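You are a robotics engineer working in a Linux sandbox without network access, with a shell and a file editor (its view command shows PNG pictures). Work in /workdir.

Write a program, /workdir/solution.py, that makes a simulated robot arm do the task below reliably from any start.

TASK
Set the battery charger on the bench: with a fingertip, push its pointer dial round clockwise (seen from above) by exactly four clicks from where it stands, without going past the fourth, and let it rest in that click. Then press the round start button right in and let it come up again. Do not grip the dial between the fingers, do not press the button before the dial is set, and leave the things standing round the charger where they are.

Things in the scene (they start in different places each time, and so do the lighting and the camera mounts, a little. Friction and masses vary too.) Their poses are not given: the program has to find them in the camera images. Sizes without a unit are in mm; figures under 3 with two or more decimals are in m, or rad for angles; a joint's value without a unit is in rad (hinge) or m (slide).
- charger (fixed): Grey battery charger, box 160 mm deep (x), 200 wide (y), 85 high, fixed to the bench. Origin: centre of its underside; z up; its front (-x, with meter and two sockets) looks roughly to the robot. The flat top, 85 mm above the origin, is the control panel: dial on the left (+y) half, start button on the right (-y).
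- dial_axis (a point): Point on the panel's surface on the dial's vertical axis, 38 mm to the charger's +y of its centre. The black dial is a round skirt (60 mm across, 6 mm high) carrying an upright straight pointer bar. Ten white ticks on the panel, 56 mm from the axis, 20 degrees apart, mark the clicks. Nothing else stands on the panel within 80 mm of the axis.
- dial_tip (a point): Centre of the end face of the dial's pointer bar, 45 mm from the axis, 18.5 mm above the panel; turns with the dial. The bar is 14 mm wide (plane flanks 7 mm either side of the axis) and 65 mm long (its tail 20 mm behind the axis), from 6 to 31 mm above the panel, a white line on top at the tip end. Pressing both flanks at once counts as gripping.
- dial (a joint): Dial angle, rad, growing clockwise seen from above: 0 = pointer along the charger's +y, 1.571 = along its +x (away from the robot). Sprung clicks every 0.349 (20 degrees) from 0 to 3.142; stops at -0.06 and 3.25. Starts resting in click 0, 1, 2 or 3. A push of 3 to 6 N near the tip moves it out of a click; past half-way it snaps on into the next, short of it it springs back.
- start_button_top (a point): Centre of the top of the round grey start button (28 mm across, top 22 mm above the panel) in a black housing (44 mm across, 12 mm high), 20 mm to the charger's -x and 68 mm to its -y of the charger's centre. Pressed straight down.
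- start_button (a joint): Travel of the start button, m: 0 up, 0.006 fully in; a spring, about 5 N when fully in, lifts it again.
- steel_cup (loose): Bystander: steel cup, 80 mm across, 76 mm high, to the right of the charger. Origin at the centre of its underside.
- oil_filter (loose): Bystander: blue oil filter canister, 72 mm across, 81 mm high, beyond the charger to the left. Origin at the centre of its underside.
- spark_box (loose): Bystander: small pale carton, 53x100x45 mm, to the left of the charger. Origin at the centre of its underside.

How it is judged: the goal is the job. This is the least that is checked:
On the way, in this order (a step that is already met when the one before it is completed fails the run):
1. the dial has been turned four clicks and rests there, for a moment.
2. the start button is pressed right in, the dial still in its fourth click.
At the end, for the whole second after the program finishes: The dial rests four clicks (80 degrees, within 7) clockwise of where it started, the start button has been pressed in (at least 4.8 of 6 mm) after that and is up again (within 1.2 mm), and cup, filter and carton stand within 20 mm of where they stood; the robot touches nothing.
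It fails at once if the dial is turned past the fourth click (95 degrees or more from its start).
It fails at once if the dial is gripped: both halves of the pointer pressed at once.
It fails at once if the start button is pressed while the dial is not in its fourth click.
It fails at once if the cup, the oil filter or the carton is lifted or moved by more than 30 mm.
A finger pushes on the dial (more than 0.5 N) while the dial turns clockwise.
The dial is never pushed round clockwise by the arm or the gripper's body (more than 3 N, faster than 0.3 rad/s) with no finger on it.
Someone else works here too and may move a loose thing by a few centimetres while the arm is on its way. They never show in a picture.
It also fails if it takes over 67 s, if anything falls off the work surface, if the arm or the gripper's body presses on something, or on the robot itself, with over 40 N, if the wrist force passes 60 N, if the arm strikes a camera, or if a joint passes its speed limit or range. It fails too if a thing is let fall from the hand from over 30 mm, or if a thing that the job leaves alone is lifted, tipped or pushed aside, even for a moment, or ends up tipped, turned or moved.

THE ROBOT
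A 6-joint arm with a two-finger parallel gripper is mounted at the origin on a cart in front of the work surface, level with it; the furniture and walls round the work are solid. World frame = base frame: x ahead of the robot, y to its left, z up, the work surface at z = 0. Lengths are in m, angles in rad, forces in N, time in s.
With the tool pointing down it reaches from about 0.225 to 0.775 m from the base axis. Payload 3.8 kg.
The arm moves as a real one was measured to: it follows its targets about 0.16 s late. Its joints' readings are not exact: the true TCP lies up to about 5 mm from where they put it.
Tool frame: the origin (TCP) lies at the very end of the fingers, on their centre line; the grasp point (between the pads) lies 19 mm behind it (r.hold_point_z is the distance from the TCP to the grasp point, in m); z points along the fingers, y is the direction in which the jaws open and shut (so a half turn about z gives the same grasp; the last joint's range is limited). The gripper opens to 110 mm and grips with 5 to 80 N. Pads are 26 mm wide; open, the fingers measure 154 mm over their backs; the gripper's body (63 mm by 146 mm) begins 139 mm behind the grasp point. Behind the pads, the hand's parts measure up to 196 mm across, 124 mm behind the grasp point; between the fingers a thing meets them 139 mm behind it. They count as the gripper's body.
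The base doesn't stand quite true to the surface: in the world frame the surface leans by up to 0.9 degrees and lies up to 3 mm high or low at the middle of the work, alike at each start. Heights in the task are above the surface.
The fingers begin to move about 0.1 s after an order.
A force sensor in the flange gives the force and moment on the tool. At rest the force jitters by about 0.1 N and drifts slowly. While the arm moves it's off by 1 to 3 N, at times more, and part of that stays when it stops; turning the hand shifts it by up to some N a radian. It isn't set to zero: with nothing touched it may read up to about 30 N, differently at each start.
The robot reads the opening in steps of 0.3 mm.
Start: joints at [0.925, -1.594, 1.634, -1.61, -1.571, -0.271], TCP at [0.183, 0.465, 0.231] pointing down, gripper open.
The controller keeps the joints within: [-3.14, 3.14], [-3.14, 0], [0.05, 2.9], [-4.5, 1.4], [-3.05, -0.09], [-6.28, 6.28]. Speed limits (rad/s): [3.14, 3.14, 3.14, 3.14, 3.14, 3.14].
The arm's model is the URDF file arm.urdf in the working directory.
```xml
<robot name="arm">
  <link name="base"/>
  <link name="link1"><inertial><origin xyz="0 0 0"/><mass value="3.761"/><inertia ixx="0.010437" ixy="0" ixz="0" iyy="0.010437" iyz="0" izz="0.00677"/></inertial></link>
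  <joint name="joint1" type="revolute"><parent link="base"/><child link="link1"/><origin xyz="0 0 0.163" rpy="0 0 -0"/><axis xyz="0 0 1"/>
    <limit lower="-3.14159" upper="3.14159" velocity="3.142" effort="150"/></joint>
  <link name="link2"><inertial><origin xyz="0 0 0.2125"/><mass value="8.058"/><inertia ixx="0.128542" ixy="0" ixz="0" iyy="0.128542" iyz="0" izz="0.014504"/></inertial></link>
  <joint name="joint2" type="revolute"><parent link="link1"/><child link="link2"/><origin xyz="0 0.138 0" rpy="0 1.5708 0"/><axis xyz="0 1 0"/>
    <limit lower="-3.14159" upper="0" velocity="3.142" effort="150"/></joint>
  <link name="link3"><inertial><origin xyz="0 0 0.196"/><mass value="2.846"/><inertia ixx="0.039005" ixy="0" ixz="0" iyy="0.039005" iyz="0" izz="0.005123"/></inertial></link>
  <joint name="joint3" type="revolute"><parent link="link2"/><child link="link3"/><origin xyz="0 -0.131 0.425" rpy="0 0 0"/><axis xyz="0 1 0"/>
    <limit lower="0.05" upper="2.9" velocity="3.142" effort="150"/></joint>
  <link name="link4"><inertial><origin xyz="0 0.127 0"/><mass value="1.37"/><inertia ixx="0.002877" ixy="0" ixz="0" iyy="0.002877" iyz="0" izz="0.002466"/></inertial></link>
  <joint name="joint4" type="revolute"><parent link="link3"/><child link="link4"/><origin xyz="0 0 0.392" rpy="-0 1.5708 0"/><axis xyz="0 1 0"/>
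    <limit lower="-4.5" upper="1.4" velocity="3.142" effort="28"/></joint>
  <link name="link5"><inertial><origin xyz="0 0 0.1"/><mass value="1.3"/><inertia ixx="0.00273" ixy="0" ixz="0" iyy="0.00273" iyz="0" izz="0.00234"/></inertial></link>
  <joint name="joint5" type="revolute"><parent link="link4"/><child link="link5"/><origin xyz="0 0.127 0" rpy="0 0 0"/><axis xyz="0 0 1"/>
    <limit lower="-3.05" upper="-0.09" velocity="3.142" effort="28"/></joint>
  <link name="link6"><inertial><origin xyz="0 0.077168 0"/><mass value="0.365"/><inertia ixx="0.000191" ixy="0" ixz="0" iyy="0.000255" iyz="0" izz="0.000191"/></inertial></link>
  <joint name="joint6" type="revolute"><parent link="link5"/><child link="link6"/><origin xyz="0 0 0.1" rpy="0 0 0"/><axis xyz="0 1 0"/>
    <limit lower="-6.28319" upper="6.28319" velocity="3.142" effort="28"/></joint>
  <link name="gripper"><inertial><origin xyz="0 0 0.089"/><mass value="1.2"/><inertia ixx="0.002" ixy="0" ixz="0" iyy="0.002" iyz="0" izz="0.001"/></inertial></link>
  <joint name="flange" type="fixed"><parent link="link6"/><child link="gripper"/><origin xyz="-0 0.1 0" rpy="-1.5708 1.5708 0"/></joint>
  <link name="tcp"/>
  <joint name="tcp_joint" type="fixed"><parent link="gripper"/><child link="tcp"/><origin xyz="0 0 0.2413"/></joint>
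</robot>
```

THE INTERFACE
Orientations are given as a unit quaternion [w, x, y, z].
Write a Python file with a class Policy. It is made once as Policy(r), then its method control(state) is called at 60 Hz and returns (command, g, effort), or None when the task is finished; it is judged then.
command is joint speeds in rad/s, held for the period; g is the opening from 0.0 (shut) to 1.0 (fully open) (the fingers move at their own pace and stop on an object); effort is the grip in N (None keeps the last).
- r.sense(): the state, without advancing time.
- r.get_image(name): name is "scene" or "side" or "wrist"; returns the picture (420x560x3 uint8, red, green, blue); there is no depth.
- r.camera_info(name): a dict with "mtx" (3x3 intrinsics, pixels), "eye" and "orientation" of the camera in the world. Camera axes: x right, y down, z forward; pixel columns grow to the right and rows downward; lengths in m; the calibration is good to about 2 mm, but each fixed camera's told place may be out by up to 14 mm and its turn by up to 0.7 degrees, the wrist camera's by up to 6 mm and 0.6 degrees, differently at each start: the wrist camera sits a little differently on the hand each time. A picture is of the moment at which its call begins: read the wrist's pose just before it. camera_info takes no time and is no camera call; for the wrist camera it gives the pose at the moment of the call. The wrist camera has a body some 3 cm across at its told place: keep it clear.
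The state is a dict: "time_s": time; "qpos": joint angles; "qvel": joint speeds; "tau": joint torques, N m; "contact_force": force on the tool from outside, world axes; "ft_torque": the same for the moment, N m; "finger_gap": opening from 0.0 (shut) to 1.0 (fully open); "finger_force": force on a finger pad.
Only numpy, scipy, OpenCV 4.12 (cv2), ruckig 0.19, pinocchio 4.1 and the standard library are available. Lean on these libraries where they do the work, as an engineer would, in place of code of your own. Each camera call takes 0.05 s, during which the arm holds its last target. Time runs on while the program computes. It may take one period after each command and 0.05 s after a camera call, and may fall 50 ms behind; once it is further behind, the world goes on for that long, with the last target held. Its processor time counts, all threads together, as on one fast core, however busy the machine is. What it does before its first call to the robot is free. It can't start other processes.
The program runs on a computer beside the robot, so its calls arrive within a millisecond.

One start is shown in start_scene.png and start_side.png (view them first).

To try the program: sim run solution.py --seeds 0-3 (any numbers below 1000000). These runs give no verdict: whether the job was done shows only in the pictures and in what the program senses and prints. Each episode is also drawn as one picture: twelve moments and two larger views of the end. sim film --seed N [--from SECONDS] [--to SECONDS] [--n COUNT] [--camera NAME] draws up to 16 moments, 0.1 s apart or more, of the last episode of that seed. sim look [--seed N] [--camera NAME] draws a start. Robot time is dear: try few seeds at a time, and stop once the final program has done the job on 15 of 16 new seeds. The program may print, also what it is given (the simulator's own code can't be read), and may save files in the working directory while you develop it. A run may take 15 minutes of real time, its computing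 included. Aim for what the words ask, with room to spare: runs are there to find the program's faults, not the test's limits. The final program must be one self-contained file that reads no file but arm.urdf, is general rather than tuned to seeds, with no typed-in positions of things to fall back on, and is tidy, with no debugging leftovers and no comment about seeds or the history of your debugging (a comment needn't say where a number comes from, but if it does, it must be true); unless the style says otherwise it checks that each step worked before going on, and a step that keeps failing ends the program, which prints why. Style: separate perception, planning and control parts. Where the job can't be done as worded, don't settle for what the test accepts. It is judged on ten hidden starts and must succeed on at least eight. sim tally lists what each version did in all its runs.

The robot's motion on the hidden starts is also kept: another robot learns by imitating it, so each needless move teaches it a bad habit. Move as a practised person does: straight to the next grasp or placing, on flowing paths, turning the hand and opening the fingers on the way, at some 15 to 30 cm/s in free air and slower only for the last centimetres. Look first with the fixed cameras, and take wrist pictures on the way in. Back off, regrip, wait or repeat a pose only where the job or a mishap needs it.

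View /workdir/start_scene.png

View /workdir/start_side.png

```bash
cd /workdir; ls -la; sim --help; cat arm.urdf | head -50; nproc
```

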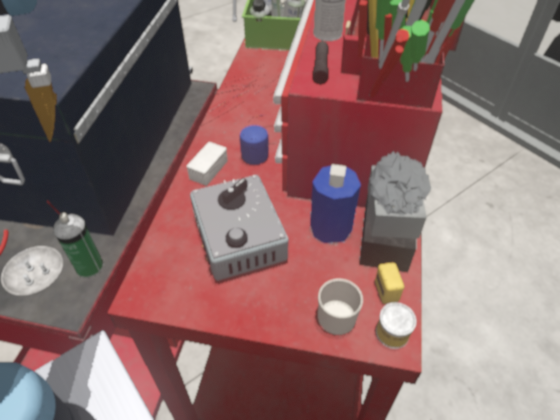

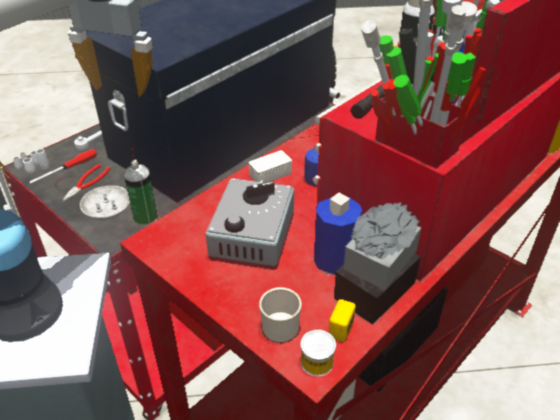

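```text
total 564
drwxr-xr-x  3 agent agent   4096 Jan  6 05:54 .
drwxr-xr-x 23 root  root    4096 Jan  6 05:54 ..
-rw-r--r--  1 agent agent   2853 Jan  1  1970 arm.urdf
drwxr-xr-x  2 agent agent   4096 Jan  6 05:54 pics
-rw-r--r--  1 agent agent 260210 Jan  1  1970 start_scene.png
-rw-r--r--  1 agent agent 297554 Jan  1  1970 start_side.png
usage: sim [-h] {run,look,film,tally} ...

positional arguments:
  {run,look,film,tally}

options:
  -h, --help            show this help message and exit
<robot name="arm">
  <link name="base"/>
  <link name="link1"><inertial><origin xyz="0 0 0"/><mass value="3.761"/><inertia ixx="0.010437" ixy="0" ixz="0" iyy="0.010437" iyz="0" izz="0.00677"/></inertial></link>
  <joint name="joint1" type="revolute"><parent link="base"/><child link="link1"/><origin xyz="0 0 0.163" rpy="0 0 -0"/><axis xyz="0 0 1"/>
    <limit lower="-3.14159" upper="3.14159" velocity="3.142" effort="150"/></joint>
  <link name="link2"><inertial><origin xyz="0 0 0.2125"/><mass value="8.058"/><inertia ixx="0.128542" ixy="0" ixz="0" iyy="0.128542" iyz="0" izz="0.014504"/></inertial></link>
  <joint name="joint2" type="revolute"><parent link="link1"/><child link="link2"/><origin xyz="0 0.138 0" rpy="0 1.5708 0"/><axis xyz="0 1 0"/>
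    <limit lower="-3.14159" upper="0" velocity="3.142" effort="150"/></joint>
  <link name="link3"><inertial><origin xyz="0 0 0.196"/><mass value="2.846"/><inertia ixx="0.039005" ixy="0" ixz="0" iyy="0.039005" iyz="0" izz="0.005123"/></inertial></link>
  <joint name="joint3" type="revolute"><parent link="link2"/><child link="link3"/><origin xyz="0 -0.131 0.425" rpy="0 0 0"/><axis xyz="0 1 0"/>
    <limit lower="0.05" upper="2.9" velocity="3.142" effort="150"/></joint>
  <link name="link4"><inertial><origin xyz="0 0.127 0"/><mass value="1.37"/><inertia ixx="0.002877" ixy="0" ixz="0" iyy="0.002877" iyz="0" izz="0.002466"/></inertial></link>
  <joint name="joint4" type="revolute"><parent link="link3"/><child link="link4"/><origin xyz="0 0 0.392" rpy="-0 1.5708 0"/><axis xyz="0 1 0"/>
    <limit lower="-4.5" upper="1.4" velocity="3.142" effort="28"/></joint>
  <link name="link5"><inertial><origin xyz="0 0 0.1"/><mass value="1.3"/><inertia ixx="0.00273" ixy="0" ixz="0" iyy="0.00273" iyz="0" izz="0.00234"/></inertial></link>
  <joint name="joint5" type="revolute"><parent link="link4"/><child link="link5"/><origin xyz="0 0.127 0" rpy="0 0 0"/><axis xyz="0 0 1"/>
    <limit lower="-3.05" upper="-0.09" velocity="3.142" effort="28"/></joint>
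  <link name="link6"><inertial><origin xyz="0 0.077168 0"/><mass value="0.365"/><inertia ixx="0.000191" ixy="0" ixz="0" iyy="0.000255" iyz="0" izz="0.000191"/></inertial></link>
  <joint name="joint6" type="revolute"><parent link="link5"/><child link="link6"/><origin xyz="0 0 0.1" rpy="0 0 0"/><axis xyz="0 1 0"/>
    <limit lower="-6.28319" upper="6.28319" velocity="3.142" effort="28"/></joint>
  <link name="gripper"><inertial><origin xyz="0 0 0.089"/><mass value="1.2"/><inertia ixx="0.002" ixy="0" ixz="0" iyy="0.002" iyz="0" izz="0.001"/></inertial></link>
  <joint name="flange" type="fixed"><parent link="link6"/><child link="gripper"/><origin xyz="-0 0.1 0" rpy="-1.5708 1.5708 0"/></joint>
  <link name="tcp"/>
  <joint name="tcp_joint" type="fixed"><parent link="gripper"/><child link="tcp"/><origin xyz="0 0 0.2413"/></joint>
</robot>4
```

```bash
cd /workdir; for c in run look film tally; do sim $c --help; done; ls pics; python3 -c "import cv2,pinocchio,ruckig,scipy;print(cv2.__version__)"; python3 -c "import matplotlib"; sim look --seed 1; sim look --seed 2 --camera wrist
```

```text
usage: sim run [-h] [--seeds SEEDS] [--film] program

positional arguments:
  program

options:
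  -h, --help     show this help message and exit
  --seeds SEEDS
  --film
usage: sim look [-h] [--seed SEED] [--camera CAMERA]

options:
  -h, --help       show this help message and exit
  --seed SEED
  --camera CAMERA
usage: sim film [-h] [--seed SEED] [--from START] [--to STOP] [--n N]
                [--camera CAMERA]

options:
  -h, --help       show this help message and exit
  --seed SEED
  --from START
  --to STOP
  --n N
  --camera CAMERA
usage: sim tally [-h] [program]

positional arguments:
  program

options:
  -h, --help  show this help message and exit
4.12.0
picture: /workdir/pics/look_1.png
picture: /workdir/pics/look_2.png
Traceback (most recent call last):
  File "<string>", line 1, in <module>
    import matplotlib
ModuleNotFoundError: No module named 'matplotlib'
```

View /workdir/pics/look_1.png

View /workdir/pics/look_2.png

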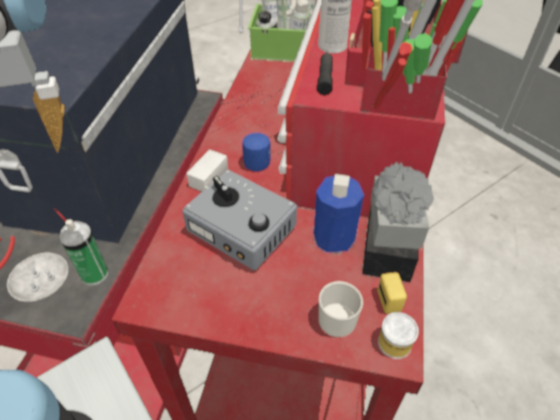

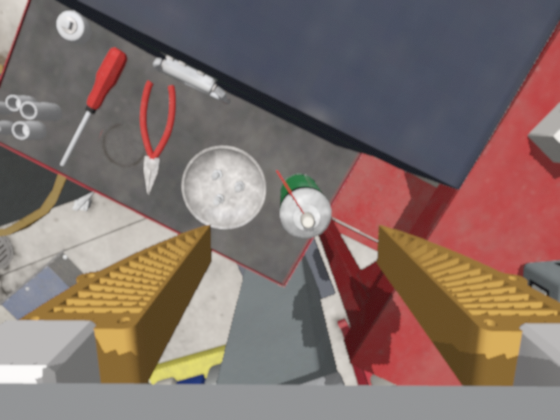

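```bash
cd /workdir; mkdir -p dev data; cat > dev/grab.py <<'E'
import numpy as np, pickle, time, os
class Policy:
    def __init__(s,r):
        s.r=r
        d={'state':r.sense()}
        for n in ('scene','side','wrist'):
            d[n]=(r.camera_info(n),r.get_image(n))
        print({k:v for k,v in d['state'].items()}, r.hold_point_z, [a for a in dir(r) if a[0]!='_'])
        for n in ('scene','side','wrist'): print(n,d[n][0])
        pickle.dump(d,open('data/start_%d.pkl'%time.time_ns(),'wb'))
    def control(s,st): return None
E
sim run dev/grab.py --seeds 0-7 | cut -c1-900 | head -80; ls data
```

```text
seed 0: ran (1.45 s)
  peaks (forces smoothed over 0.04 s; joint_speed as a share of its limit): {'wrist_N': 0.03, 'joint_speed': 0.0}
  printed:
    {'time_s': 0.0, 'qpos': array([ 0.924696, -1.594296,  1.633812, -1.610304, -1.5708  , -0.271308]), 'qvel': array([ 0.00208152, -0.00098368, -0.00315229, -0.00166412, -0.00214132,
           -0.00010354]), 'tau': array([-8.04114576e-02, -2.30917834e+01, -2.45723244e+01, -2.88389048e+00,
           -2.51569260e-02,  2.24911754e-02]), 'contact_force': array([  3.86473039,   7.00651384, -11.70902262]), 'ft_torque': array([ 0.30726691, -0.04220437,  0.07688611]), 'finger_force': 0.0, 'finger_gap': 0.9993122171945701} 0.0189 ['PlanningError', 'camera_info', 'get_image', 'hold_point_z', 'sense']
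    scene {'mtx': array([[470.18536833,   0.        , 279.5388093 ],
           [  0.        , 470.18536833, 201.00330407],
           [  0.        ,   0.        ,   1.        ]]), 'eye': array([ 0.14607249, -0.41150601,  0.82622411]), 'orientation': array([-0.35450671,  0.87932024, -0.30124662,  0.10183994])}
    side {'mtx': array([[590.6185225 ,   0.        , 284.38078035],
           [  0.        , 590.6185225 , 205.45359206],
           [  0.        ,   0.        ,   1.        ]]), 'eye': array([ 0.44264681, -0.8314528 ,  0.93603821]), 'orientation': array([-0.41982924,  0.90525461, -0.06380729,  0.01364286])}
    wrist {'mtx': array([[350.60248806,   0.        , 280.62140521],
           [  0.        , 350.60248806, 203.96108764],
           [  0.        ,   0.        ,   1.        ]]), 'eye': array([0.20128365, 0.53297111, 0.45175546]), 'orientation': array([ 0.10555916,  0.97680471, -0.18520134, -0.02025572])}
seed 1: ran (1.45 s)
  peaks (forces smoothed over 0.04 s; joint_speed as a share of its limit): {'wrist_N': 0.03, 'joint_speed': 0.0}
  printed:
    {'time_s': 0.0, 'qpos': array([ 0.924696, -1.594296,  1.6338  , -1.610304, -1.5708  , -0.271296]), 'qvel': array([-0.0003364 ,  0.00072079, -0.00263659, -0.00035442,  0.00458702,
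            0.00294733]), 'tau': array([ -0.06824387, -23.16536073, -24.54455378,  -2.87555776,
             0.03684637,   0.05229843]), 'contact_force': array([ 0.92693659, -6.98003639, -3.02743822]), 'ft_torque': array([ 0.01019465, -0.03159811,  0.08695186]), 'finger_force': 0.0, 'finger_gap': 0.9993122171945701} 0.0189 ['PlanningError', 'camera_info', 'get_image', 'hold_point_z', 'sense']
    scene {'mtx': array([[470.18536833,   0.        , 279.5388093 ],
           [  0.        , 470.18536833, 201.00330407],
           [  0.        ,   0.        ,   1.        ]]), 'eye': array([ 0.16568272, -0.39077106,  0.82120135]), 'orientation': array([-0.35569452,  0.88012787, -0.29316765,  0.11361805])}
    side {'mtx': array([[590.6185225 ,   0.        , 284.38078035],
           [  0.        , 590.6185225 , 205.45359206],
           [  0.        ,   0.        ,   1.        ]]), 'eye': array([ 0.46055731, -0.82735703,  0.96013545]), 'orientation': array([-0.40388144,  0.91317148, -0.05276252,  0.01462003])}
    wrist {'mtx': array([[350.60248806,   0.        , 280.62140521],
           [  0.        , 350.60248806, 203.96108764],
           [  0.        ,   0.        ,   1.        ]]), 'eye': array([0.20128028, 0.53297278, 0.45175731]), 'orientation': array([ 0.10555916,  0.97680471, -0.18520134, -0.02025572])}
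seed 2: ran (1.45 s)
  peaks (forces smoothed over 0.04 s; joint_speed as a share of its limit): {'wrist_N': 0.03, 'joint_speed': 0.0}
  printed:
    {'time_s': 0.0, 'qpos': array([ 0.924708, -1.594296,  1.6338  , -1.610304, -1.5708  , -0.271296]), 'qvel': array([-0.00077243, -0.00146226,  0.00257271,  0.00105265,  0.0028928 ,
           -0.00267455]), 'tau': array([-8.02098889e-02, -2.32148202e+01, -2.45745172e+01, -2.88500904e+00,
           -2.00656234e-02, -4.03704247e-02]), 'contact_force': array([ -0.29272424,  -2.41274556, -10.12834378]), 'ft_torque': array([-0.051985  , -0.13920791,  0.03564559]), 'finger_force': 0.0, 'finger_gap': 0.9993122171945701} 0.0189 ['PlanningError', 'camera_info', 'get_image', 'hold_point_z', 'sense']
    scene {'mtx': array([[470.18536833,   0.        , 279.5388093 ],
           [  0.        , 470.18536833, 201.00330407],
           [  0.        ,   0.        ,   1.        ]]), 'eye': array([ 0.13884694, -0.40536196,  0.82693234]), 'orientation': array([-0.35129853,  0.88335104, -0.28950418,  0.11165846])}
    side {'mtx': array([[590.6185225 ,   0.        , 284.38078035],
           [  0.        , 590.6185225 , 205.45359206],
           [  0.        ,   0.        ,   1.        ]]), 'eye': array([ 0.4678343 , -0.82747195,  0.95660545]), 'orientation': array([-0.42432594,  0.90358949, -0.05579433,  0.01898761])}
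    wrist {'mtx': array([[350.60248806,   0.        , 280.62140521],
           [  0.        , 350.60248806, 203.96108764],
           [  0.        ,   0.        ,   1.        ]]), 'eye': array([0.20127925, 0.53296818, 0.45176167]), 'orientation': array([ 0.10555916,  0.97680471, -0.18520134, -0.02025572])}
seed 3: ran (1.45 s)
  peaks (forces smoothed over 0.04 s; joint_speed as a share of its limit): {'wrist_N': 0.03, 'joint_speed': 0.0}
  printed:
    {'time_s': 0.0, 'qpos': array([ 0.924708, -1.594296,  1.6338  , -1.610304, -1.570788, -0.271296]), 'qvel': array([-1.34825679e-03,  1.85143261e-03,  7.31868522e-04,  1.74867229e-03,
            8.34073767e-05, -1.85344043e-03]), 'tau': array([-1.27171811e-01, -2.32979171e+01, -2.45871579e+01, -2.82205952e+00,
            6.41192628e-03, -7.99917858e-03]), 'contact_force': array([3.398481  , 0.19171242, 0.71852271]), 'ft_torque': array([-0.00782196, -0.03940381,  0.0264054 ]), 'finger_force': 0.0, 'finger_gap': 0.9993122171945701} 0.0189 ['PlanningError', 'camera_info', 'get_image', 'hold_point_z', 'sense']
    scene {'mtx': array([[470.18536833,   0.        , 279.5388093 ],
           [  0.        , 470.18536833, 201.00330407],
           [  0.        ,   0.        ,   1.        ]]), 'eye': array([ 0.15102403, -0.39189196,  0.83175839]), 'orientation': array([-0.35231375,  0.8895417 , -0.26705242,  0.11521107])}
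    side {'mtx': array([[590.6185225 ,   0.        , 284.38078035],
           [  0.        , 590.6185225 , 205.45359206],
           [  0.        ,   0.        ,   1.        ]]), 'eye': array([ 0.44216385, -0.82635158,  0.95481378]), 'orientation': array([-0.41216982,  0.9093981 , -0.04577517,  0.03187121])}
    wrist {'mtx': array([[350.60248806,   0.        , 280.62140521],
           [  0.        , 350.60248806, 203.96108764],
           [  0.        ,   0.        ,   1.        ]]), 'eye': array([0.20128298, 0.53297086, 0.45175625]), 'orientation': array([ 0.10555916,  0.97680471, -0.18520134, -0.02025572])}
seed 4: ran (1.45 s)
  peaks (forces smoothed over 0.04 s; joint_speed as a share of its limit): {'wrist_N': 0.03, 'joint_speed': 0.0}
  printed:
    {'time_s': 0.0, 'qpos': array([ 0.924708, -1.594296,  1.6338  , -1.610292, -1.5708  , -0.271296]), 'qvel': array([-4.90863543e-05,  9.32401379e-04, -6.45320100e-04, -1.76963710e-03,
           -8.39672129e-04,  7.28191271e-04]), 'tau': array([ -0.08999521, -23.25835526, -24.58740925,  -2.86275807,
            -0.0702452 ,  -0.0306572 ]), 'contact_force': array([-8.69096733, -0.91372337, -2.52149685]), 'ft_torque': array([-0.0552858 ,  0.25562277,  0.10891272]), 'finger_force': 0.0, 'finger_gap': 0.9993122171945701} 0.0189 ['PlanningError', 'camera_info', 'get_image', 'hold_point_z', 'sense']
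    scene {'mtx': array([[470.18536833,   0.        , 279.5388093 ],
           [  0.        , 470.18536833, 201.00330407],
           [  0.        ,   0.        ,   1.        ]]), 'eye': array([ 0.15673706, -0.38355589,  0.85007269]), 'orientation': array([-0.33783998,  0.88749273, -0.29388799,  0.1088607 ])}
    side {'mtx': array([[590.6185225 ,   0.        , 284.38078035],
           [  0.        , 590.6185225 , 205.45359206],
           [  0.        ,   0.        ,   1.        ]]), 'eye': array([ 0.44920831, -0.8288432 ,  0.96096625]), 'orientation': array([-0.41355602,  0.90889445, -0.04720318,  0.02557643])}
    wrist {'mtx': array([[350.60248806,   0.        , 280.62140521],
           [  0.        , 350.60248806, 203.96108764],
           [  0.        ,   0.        ,   1.        ]]), 'eye': array([0.20127888, 0.5329747 , 0.4517572 ]), 'orientation': array([ 0.10555916,  0.97680471, -0.18520134, -0.02025572])}
seed 5: ran (1.45 s)
  peaks (forces smoothed over 0.04 s; joint_speed as a share of its limit): {'wrist_N': 0.03, 'joint_speed': 0.0}
  printed:
    {'time_s': 0.0, 'qpos': array([ 0.924708, -1.594308,  1.6338  , -1.610304, -1.5708  , -0.271308]), 'qvel': array([ 0.00128317,  0.00379458, -0.00135543, -0.00332967,  0.00185178,
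           -0.00015851]), 'tau': array([ -0.08444516, -23.36119255, -24.64360949,  -2.83689665,
start_1799214943938646962.pkl
start_1799214944498039850.pkl
start_1799214945158556096.pkl
start_1799214945592689057.pkl
start_1799214954407435999.pkl
start_1799214954581799943.pkl
start_1799214954599259873.pkl
start_1799214956411146020.pkl
```

```bash
cd /workdir; cat > dev/ortho.py <<'E'
import numpy as np, cv2, pickle, glob
from scipy.spatial.transform import Rotation as Ro
def proj(ci,P):
    R=Ro.from_quat(ci['orientation'],scalar_first=True).as_matrix()
    c=(P-ci['eye'])@R
    u=c@ci['mtx'].T
    return u[...,:2]/u[...,2:]
if __name__=='__main__':
  rows=[]
  for f in sorted(glob.glob('data/start*')):
    d=pickle.load(open(f,'rb'))
    xs=np.arange(0.75,0.3,-0.001); ys=np.arange(0.3,-0.15,-0.001)
    P=np.stack([*np.meshgrid(xs,ys,indexing='ij'),np.full((len(xs),len(ys)),.085)],-1)
    r=[]
    for n in ('scene','side'):
        u=proj(d[n][0],P).astype('f4')
        r.append(cv2.remap(d[n][1],u[...,0],u[...,1],cv2.INTER_CUBIC)[...,::-1])
    rows.append(np.hstack(r))
  cv2.imwrite('pics/o.png',np.vstack([np.hstack(rows[i:i+2]) for i in range(0,8,2)]))
E
python3 dev/ortho.py
```

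View /workdir/pics/o.png

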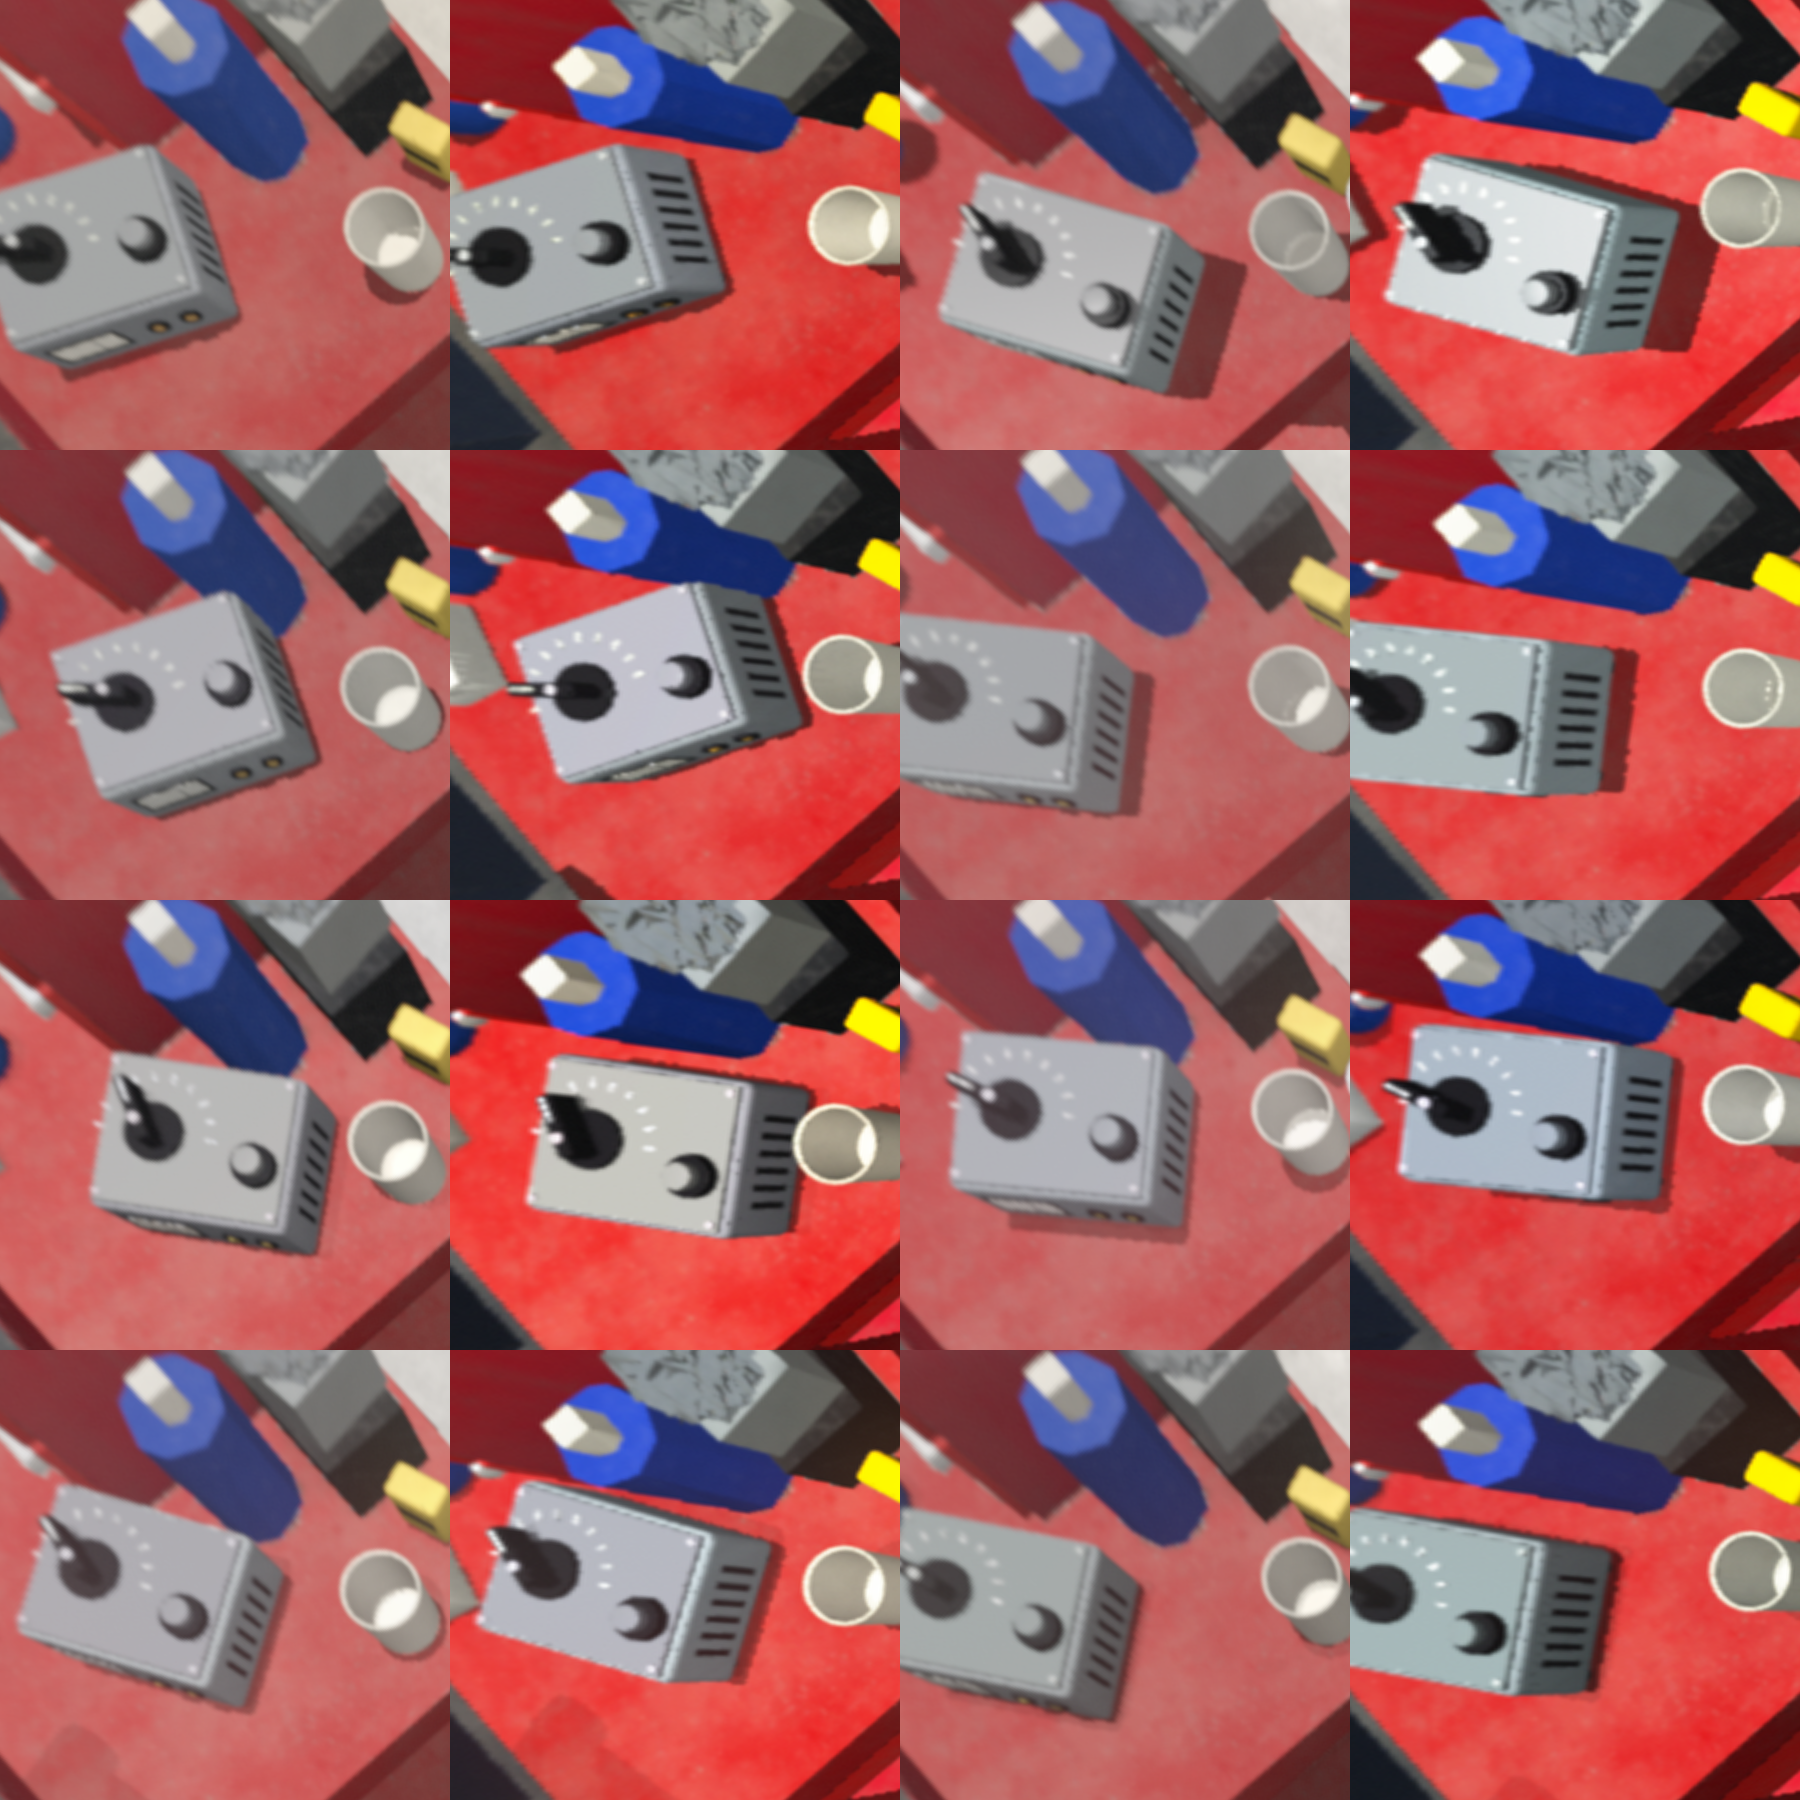

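```bash
cd /workdir; cat > dev/big.py <<'E'
import numpy as np, cv2, pickle, glob,sys
sys.path.insert(0,'dev')
from ortho import proj
f=sorted(glob.glob('data/start*'))[2]
d=pickle.load(open(f,'rb'))
for n in ('scene','side'):
    cv2.imwrite(f'pics/b_{n}.png',cv2.resize(d[n][1][...,::-1],None,fx=3,fy=3,interpolation=cv2.INTER_CUBIC))
E
python3 dev/big.py
```

View /workdir/pics/b_scene.png

View /workdir/pics/b_side.png

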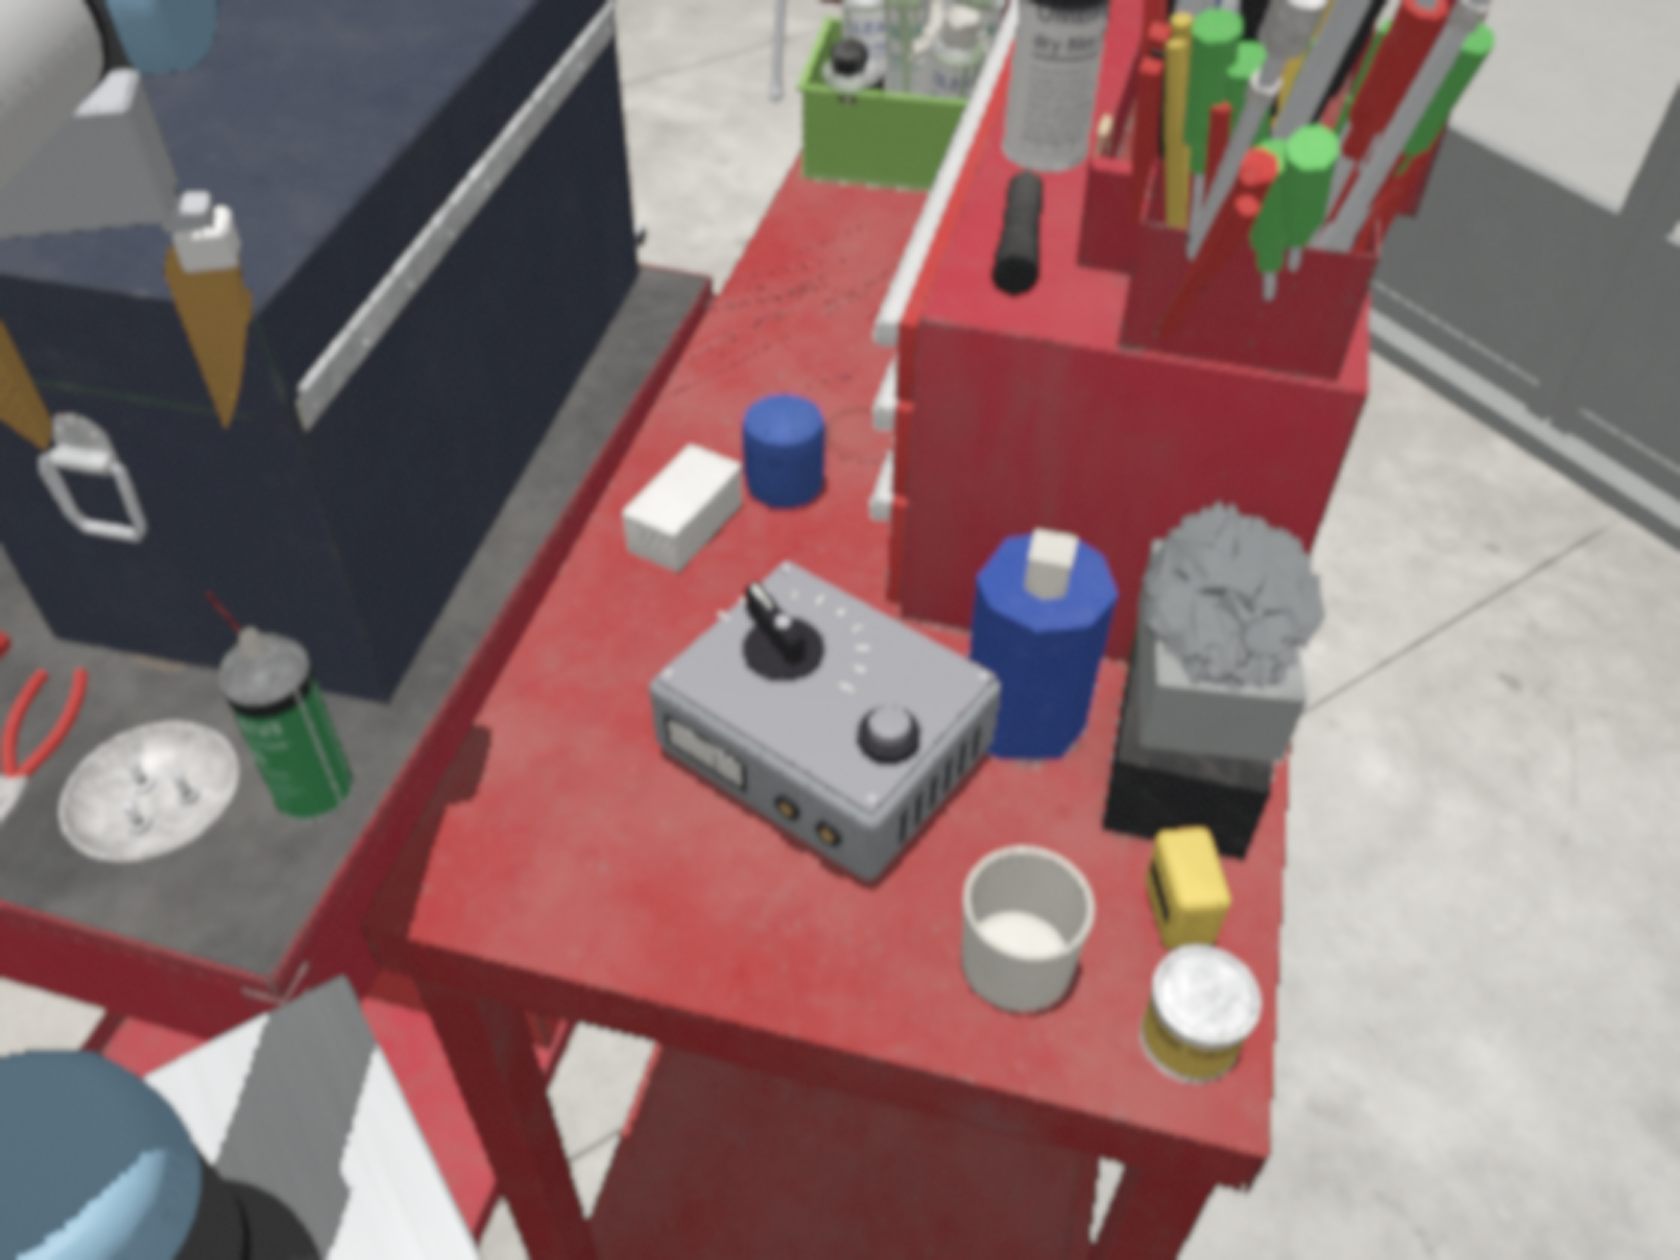

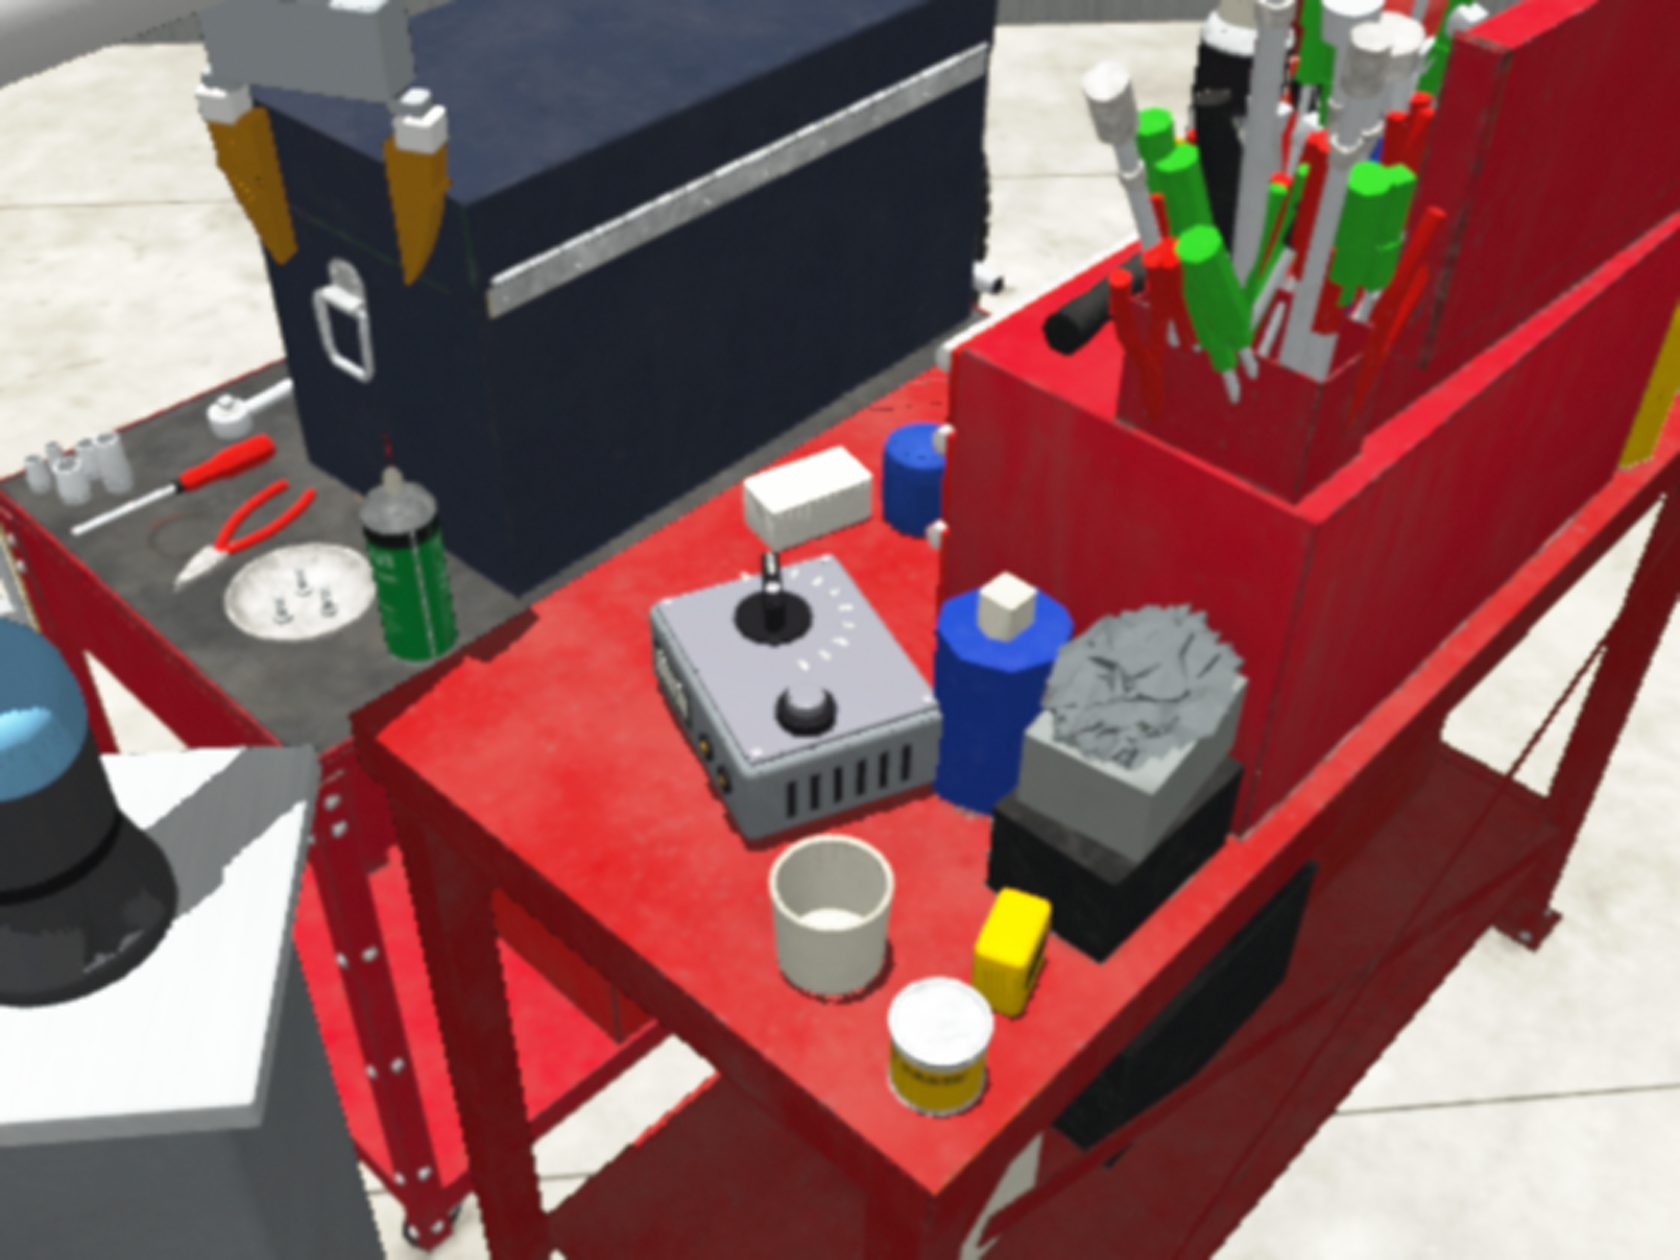

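```bash
cd /workdir; cat > dev/tri.py <<'E'
import numpy as np, cv2, pickle, glob,sys
from scipy.spatial.transform import Rotation as Ro
d=pickle.load(open(sorted(glob.glob('data/start*'))[2],'rb'))
def ray(ci,u):
    R=Ro.from_quat(ci['orientation'],scalar_first=True).as_matrix()
    v=R@np.linalg.inv(ci['mtx'])@np.r_[(np.array(u)-1)/3,1]; return ci['eye'],v/np.linalg.norm(v)
for n,a,b in [('red corner',(915,318),(958,352)),('red corner2',(1365,392),(1312,520)),('handle',(885,330),(945,355)),('black',(1016,275),(1062,335)),('bottle cap',(1053,548),(1007,592)),('dark corner',(258,318),(465,203)),('green',(1312,148),(1198,245)),('rag',(1235,590),(1145,680)),('holder',(1120,345),(1118,420)),('dial',(783,622),(772,592)),('btn',(890,722),(806,697)),('fing',(228,428),(410,283)),('spray',(250,635),(392,472))]:
    A=np.zeros((3,3));B=np.zeros(3);rs=[ray(d['scene'][0],a),ray(d['side'][0],b)]
    for e,v in rs: M=np.eye(3)-np.outer(v,v);A+=M;B+=M@e
    p=np.linalg.solve(A,B);print(n,p.round(3),round(np.linalg.norm(np.cross(p-e,v)),4))
import pinocchio as pin
m=pin.buildModelFromUrdf('arm.urdf');dd=m.createData();pin.framesForwardKinematics(m,dd,d['state']['qpos']);T=dd.oMf[m.getFrameId('tcp')];print(T)
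ci=d['wrist'][0];print(T.actInv(ci['eye']),T.rotation.T@Ro.from_quat(ci['orientation'],scalar_first=True).as_matrix())
E
python3 dev/tri.py
```

```text
red corner [0.65  0.244 0.264] 0.0032
red corner2 [0.838 0.013 0.275] 0.0011
handle [0.646 0.271 0.242] 0.0012
black [0.72  0.224 0.286] 0.0021
bottle cap [0.668 0.097 0.158] 0.0011
dark corner [0.282 0.525 0.242] 0.0015
green [0.742 0.034 0.463] 0.0016
rag [ 0.743 -0.002  0.16 ] 0.0012
holder [0.743 0.14  0.27 ] 0.0021
dial [0.51  0.196 0.085] 0.0012
btn [0.526 0.083 0.08 ] 0.0
fing [0.233 0.483 0.193] 0.0019
spray [0.193 0.47  0.012] 0.0016
  R =
   -0.366083    -0.930582 -1.22782e-05
   -0.930582     0.366083  3.42514e-06
 1.30747e-06  1.26798e-05           -1
  p = 0.183026 0.465296 0.231099

[-0.06965985  0.00778773 -0.2206569 ] [[ 5.12820937e-06  9.76894326e-01  2.13722894e-01]
 [-9.99999894e-01 -9.32375826e-05  4.50169248e-04]
 [ 4.59694790e-04 -2.13722873e-01  9.76894223e-01]]
```

```bash
cd /workdir; cat > dev/coarse.py <<'E'
import numpy as np, cv2, pickle, glob,sys,time
from scipy.spatial.transform import Rotation as Ro
def proj(ci,P):
    R=Ro.from_quat(ci['orientation'],scalar_first=True).as_matrix()
    u=((P-ci['eye'])@R)@ci['mtx'].T
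    return u[...,:2]/u[...,2:]
def coarse(ci,img):
    st=.004
    xs=np.arange(.15,.9,st); ys=np.arange(-.45,.55,st)
    P=np.stack([*np.meshgrid(xs,ys,indexing='ij'),np.full((len(xs),len(ys)),.09)],-1)
    u=proj(ci,P).astype('f4')
    o=cv2.remap(img,u[...,0],u[...,1],cv2.INTER_LINEAR).astype('f4')
    g=np.clip(o.min(2)-.5*(o.max(2)-o.min(2)),0,170)
    k=np.arange(-22,23)*st; X,Y=np.meshgrid(k,k,indexing='ij')
    k=np.arange(-33,34)*st; X,Y=np.meshgrid(k,k,indexing='ij')
    res=[]
    for yaw in np.radians(np.arange(-60,61,5)):
        x=X*np.cos(yaw)+Y*np.sin(yaw); y=-X*np.sin(yaw)+Y*np.cos(yaw)
        ins=(abs(x)<.078)&(abs(y)<.098)
        dark=(np.hypot(x,y-.038)<.03)|(np.hypot(x+.02,y+.068)<.022)
        rim=(abs(x)<.095)&(abs(y)<.115)&~ins
        t=(ins&~dark)/(ins&~dark).sum()-.65*dark/dark.sum()-.35*rim/rim.sum()
        s=cv2.filter2D(g,-1,t.astype('f4'))
        i,j=np.unravel_index(s.argmax(),s.shape); res.append((s.max(),xs[i],ys[j],yaw))
    return max(res)
if __name__=='__main__':
  for f in sorted(glob.glob('data/start*')):
    d=pickle.load(open(f,'rb'));t=time.time()
    print([np.round(coarse(*d[n]),3) for n in ('scene','side')],time.time()-t)
E
python3 dev/coarse.py
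cat > dev/explore.py <<'E'
import numpy as np, pickle, time, pinocchio as pin
from scipy.spatial.transform import Rotation as Ro
E
sed -n '1,/return max(res)/p' dev/coarse.py >> dev/explore.py
cat >> dev/explore.py <<'E'
class Policy:
    def __init__(s,r):
        s.m=pin.buildModelFromUrdf('arm.urdf');s.d=s.m.createData();s.f=s.m.getFrameId('tcp')
        s.r=r;s.q=r.sense()['qpos'].copy();s.g=1.;s.log=[];s.pics=[];s.gen=s.run()
    def fk(s,q):
        pin.framesForwardKinematics(s.m,s.d,q);return s.d.oMf[s.f].copy()
    def snap(s,names=('wrist',)):
        for n in names: s.pics.append((n,s.r.sense(),s.r.camera_info(n),s.r.get_image(n)))
    def move(s,p,R,T):
        T0=s.fk(s.q);w=pin.log3(R@T0.rotation.T);N=int(T*60)
        for i in range(1,N+1):
            u=i/N;u=u**3*(10-15*u+6*u*u);q=s.q.copy()
            for _ in range(3):
                c=s.fk(q);e=np.r_[T0.translation+u*(p-T0.translation)-c.translation,pin.log3(pin.exp3(w*u)@T0.rotation@c.rotation.T)]
                q+=np.linalg.solve(pin.computeFrameJacobian(s.m,s.d,q,s.f,pin.LOCAL_WORLD_ALIGNED),e)
            v=(q-s.q)*60;s.q=q;yield v
    def wait(s,T):
        for i in range(int(T*60)): yield np.zeros(6)
    def run(s):
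        s.snap(('scene','side','wrist'))
        c=np.mean([coarse(p[2],p[3]) for p in s.pics[:2]],0);print(c)
        dial=np.array([c[1]-.038*np.sin(c[3]),c[2]+.038*np.cos(c[3]),.085])
        def Rt(a,t): # camera towards azimuth a
            x=-np.array([np.cos(a),np.sin(a),0]);z=np.array([0,0,-1.]);return pin.exp3(np.array([0,-t,0]))@np.c_[x,np.cross(z,x),z]
        yield from s.move(np.array([.36,.24,.27]),Rt(2.3,0),2.)
        yield from s.wait(.4);s.snap(('wrist','scene','side'))
        yield from s.move(dial+[-.03,.0,.12],Rt(np.pi,.2),1.5)
        yield from s.wait(.4);s.snap(('wrist','scene','side'))
        for g in (.5,0):
            s.g=g;yield from s.wait(.9);s.snap()
        s.snap(('scene','side'))
        yield from s.move(dial+[-.02,.035,.06],Rt(np.pi,.2),.8)
        yield from s.wait(.4);s.snap(('wrist','scene','side'))
        pickle.dump((s.pics,s.log),open('data/ex_%d.pkl'%time.time_ns(),'wb'))
    def control(s,st):
        s.log.append((st,s.q.copy()))
        v=next(s.gen,None)
        return None if v is None else (v,s.g,20)
E
sim run dev/explore.py --seeds 2
```

```text
[array([78.052,  0.502,  0.218,  0.262]), array([91.442,  0.502,  0.206,  0.262])] 0.2765648365020752
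[array([86.09 ,  0.478,  0.146, -0.262]), array([105.856,   0.498,   0.15 ,  -0.262])] 0.18700671195983887
[array([83.832,  0.506,  0.134,  0.349]), array([99.707,  0.518,  0.118,  0.349])] 0.18966460227966309
[array([69.675,  0.498,  0.218, -0.087]), array([ 1.04565e+02,  4.94000e-01,  2.14000e-01, -8.70000e-02])] 0.18893218040466309
[array([86.695,  0.506,  0.102, -0.175]), array([111.338,   0.506,   0.114,  -0.175])] 0.1948704719543457
[array([81.35 ,  0.534,  0.146, -0.087]), array([ 1.09201e+02,  5.38000e-01,  1.46000e-01, -8.70000e-02])] 0.19421124458312988
[array([81.247,  0.514,  0.166, -0.262]), array([99.651,  0.522,  0.158, -0.262])] 0.19354557991027832
[array([74.597,  0.498,  0.214, -0.175]), array([92.02 ,  0.498,  0.222, -0.175])] 0.18925905227661133
seed 2: ran (9.4 s)
  peaks (forces smoothed over 0.04 s; joint_speed as a share of its limit): {'wrist_N': 0.81, 'joint_speed': 0.52}
  printed:
    [95.97312927  0.488       0.148      -0.26179939]
seed 2 drawn, picture: /workdir/pics/film_9_2.png
1 run
```

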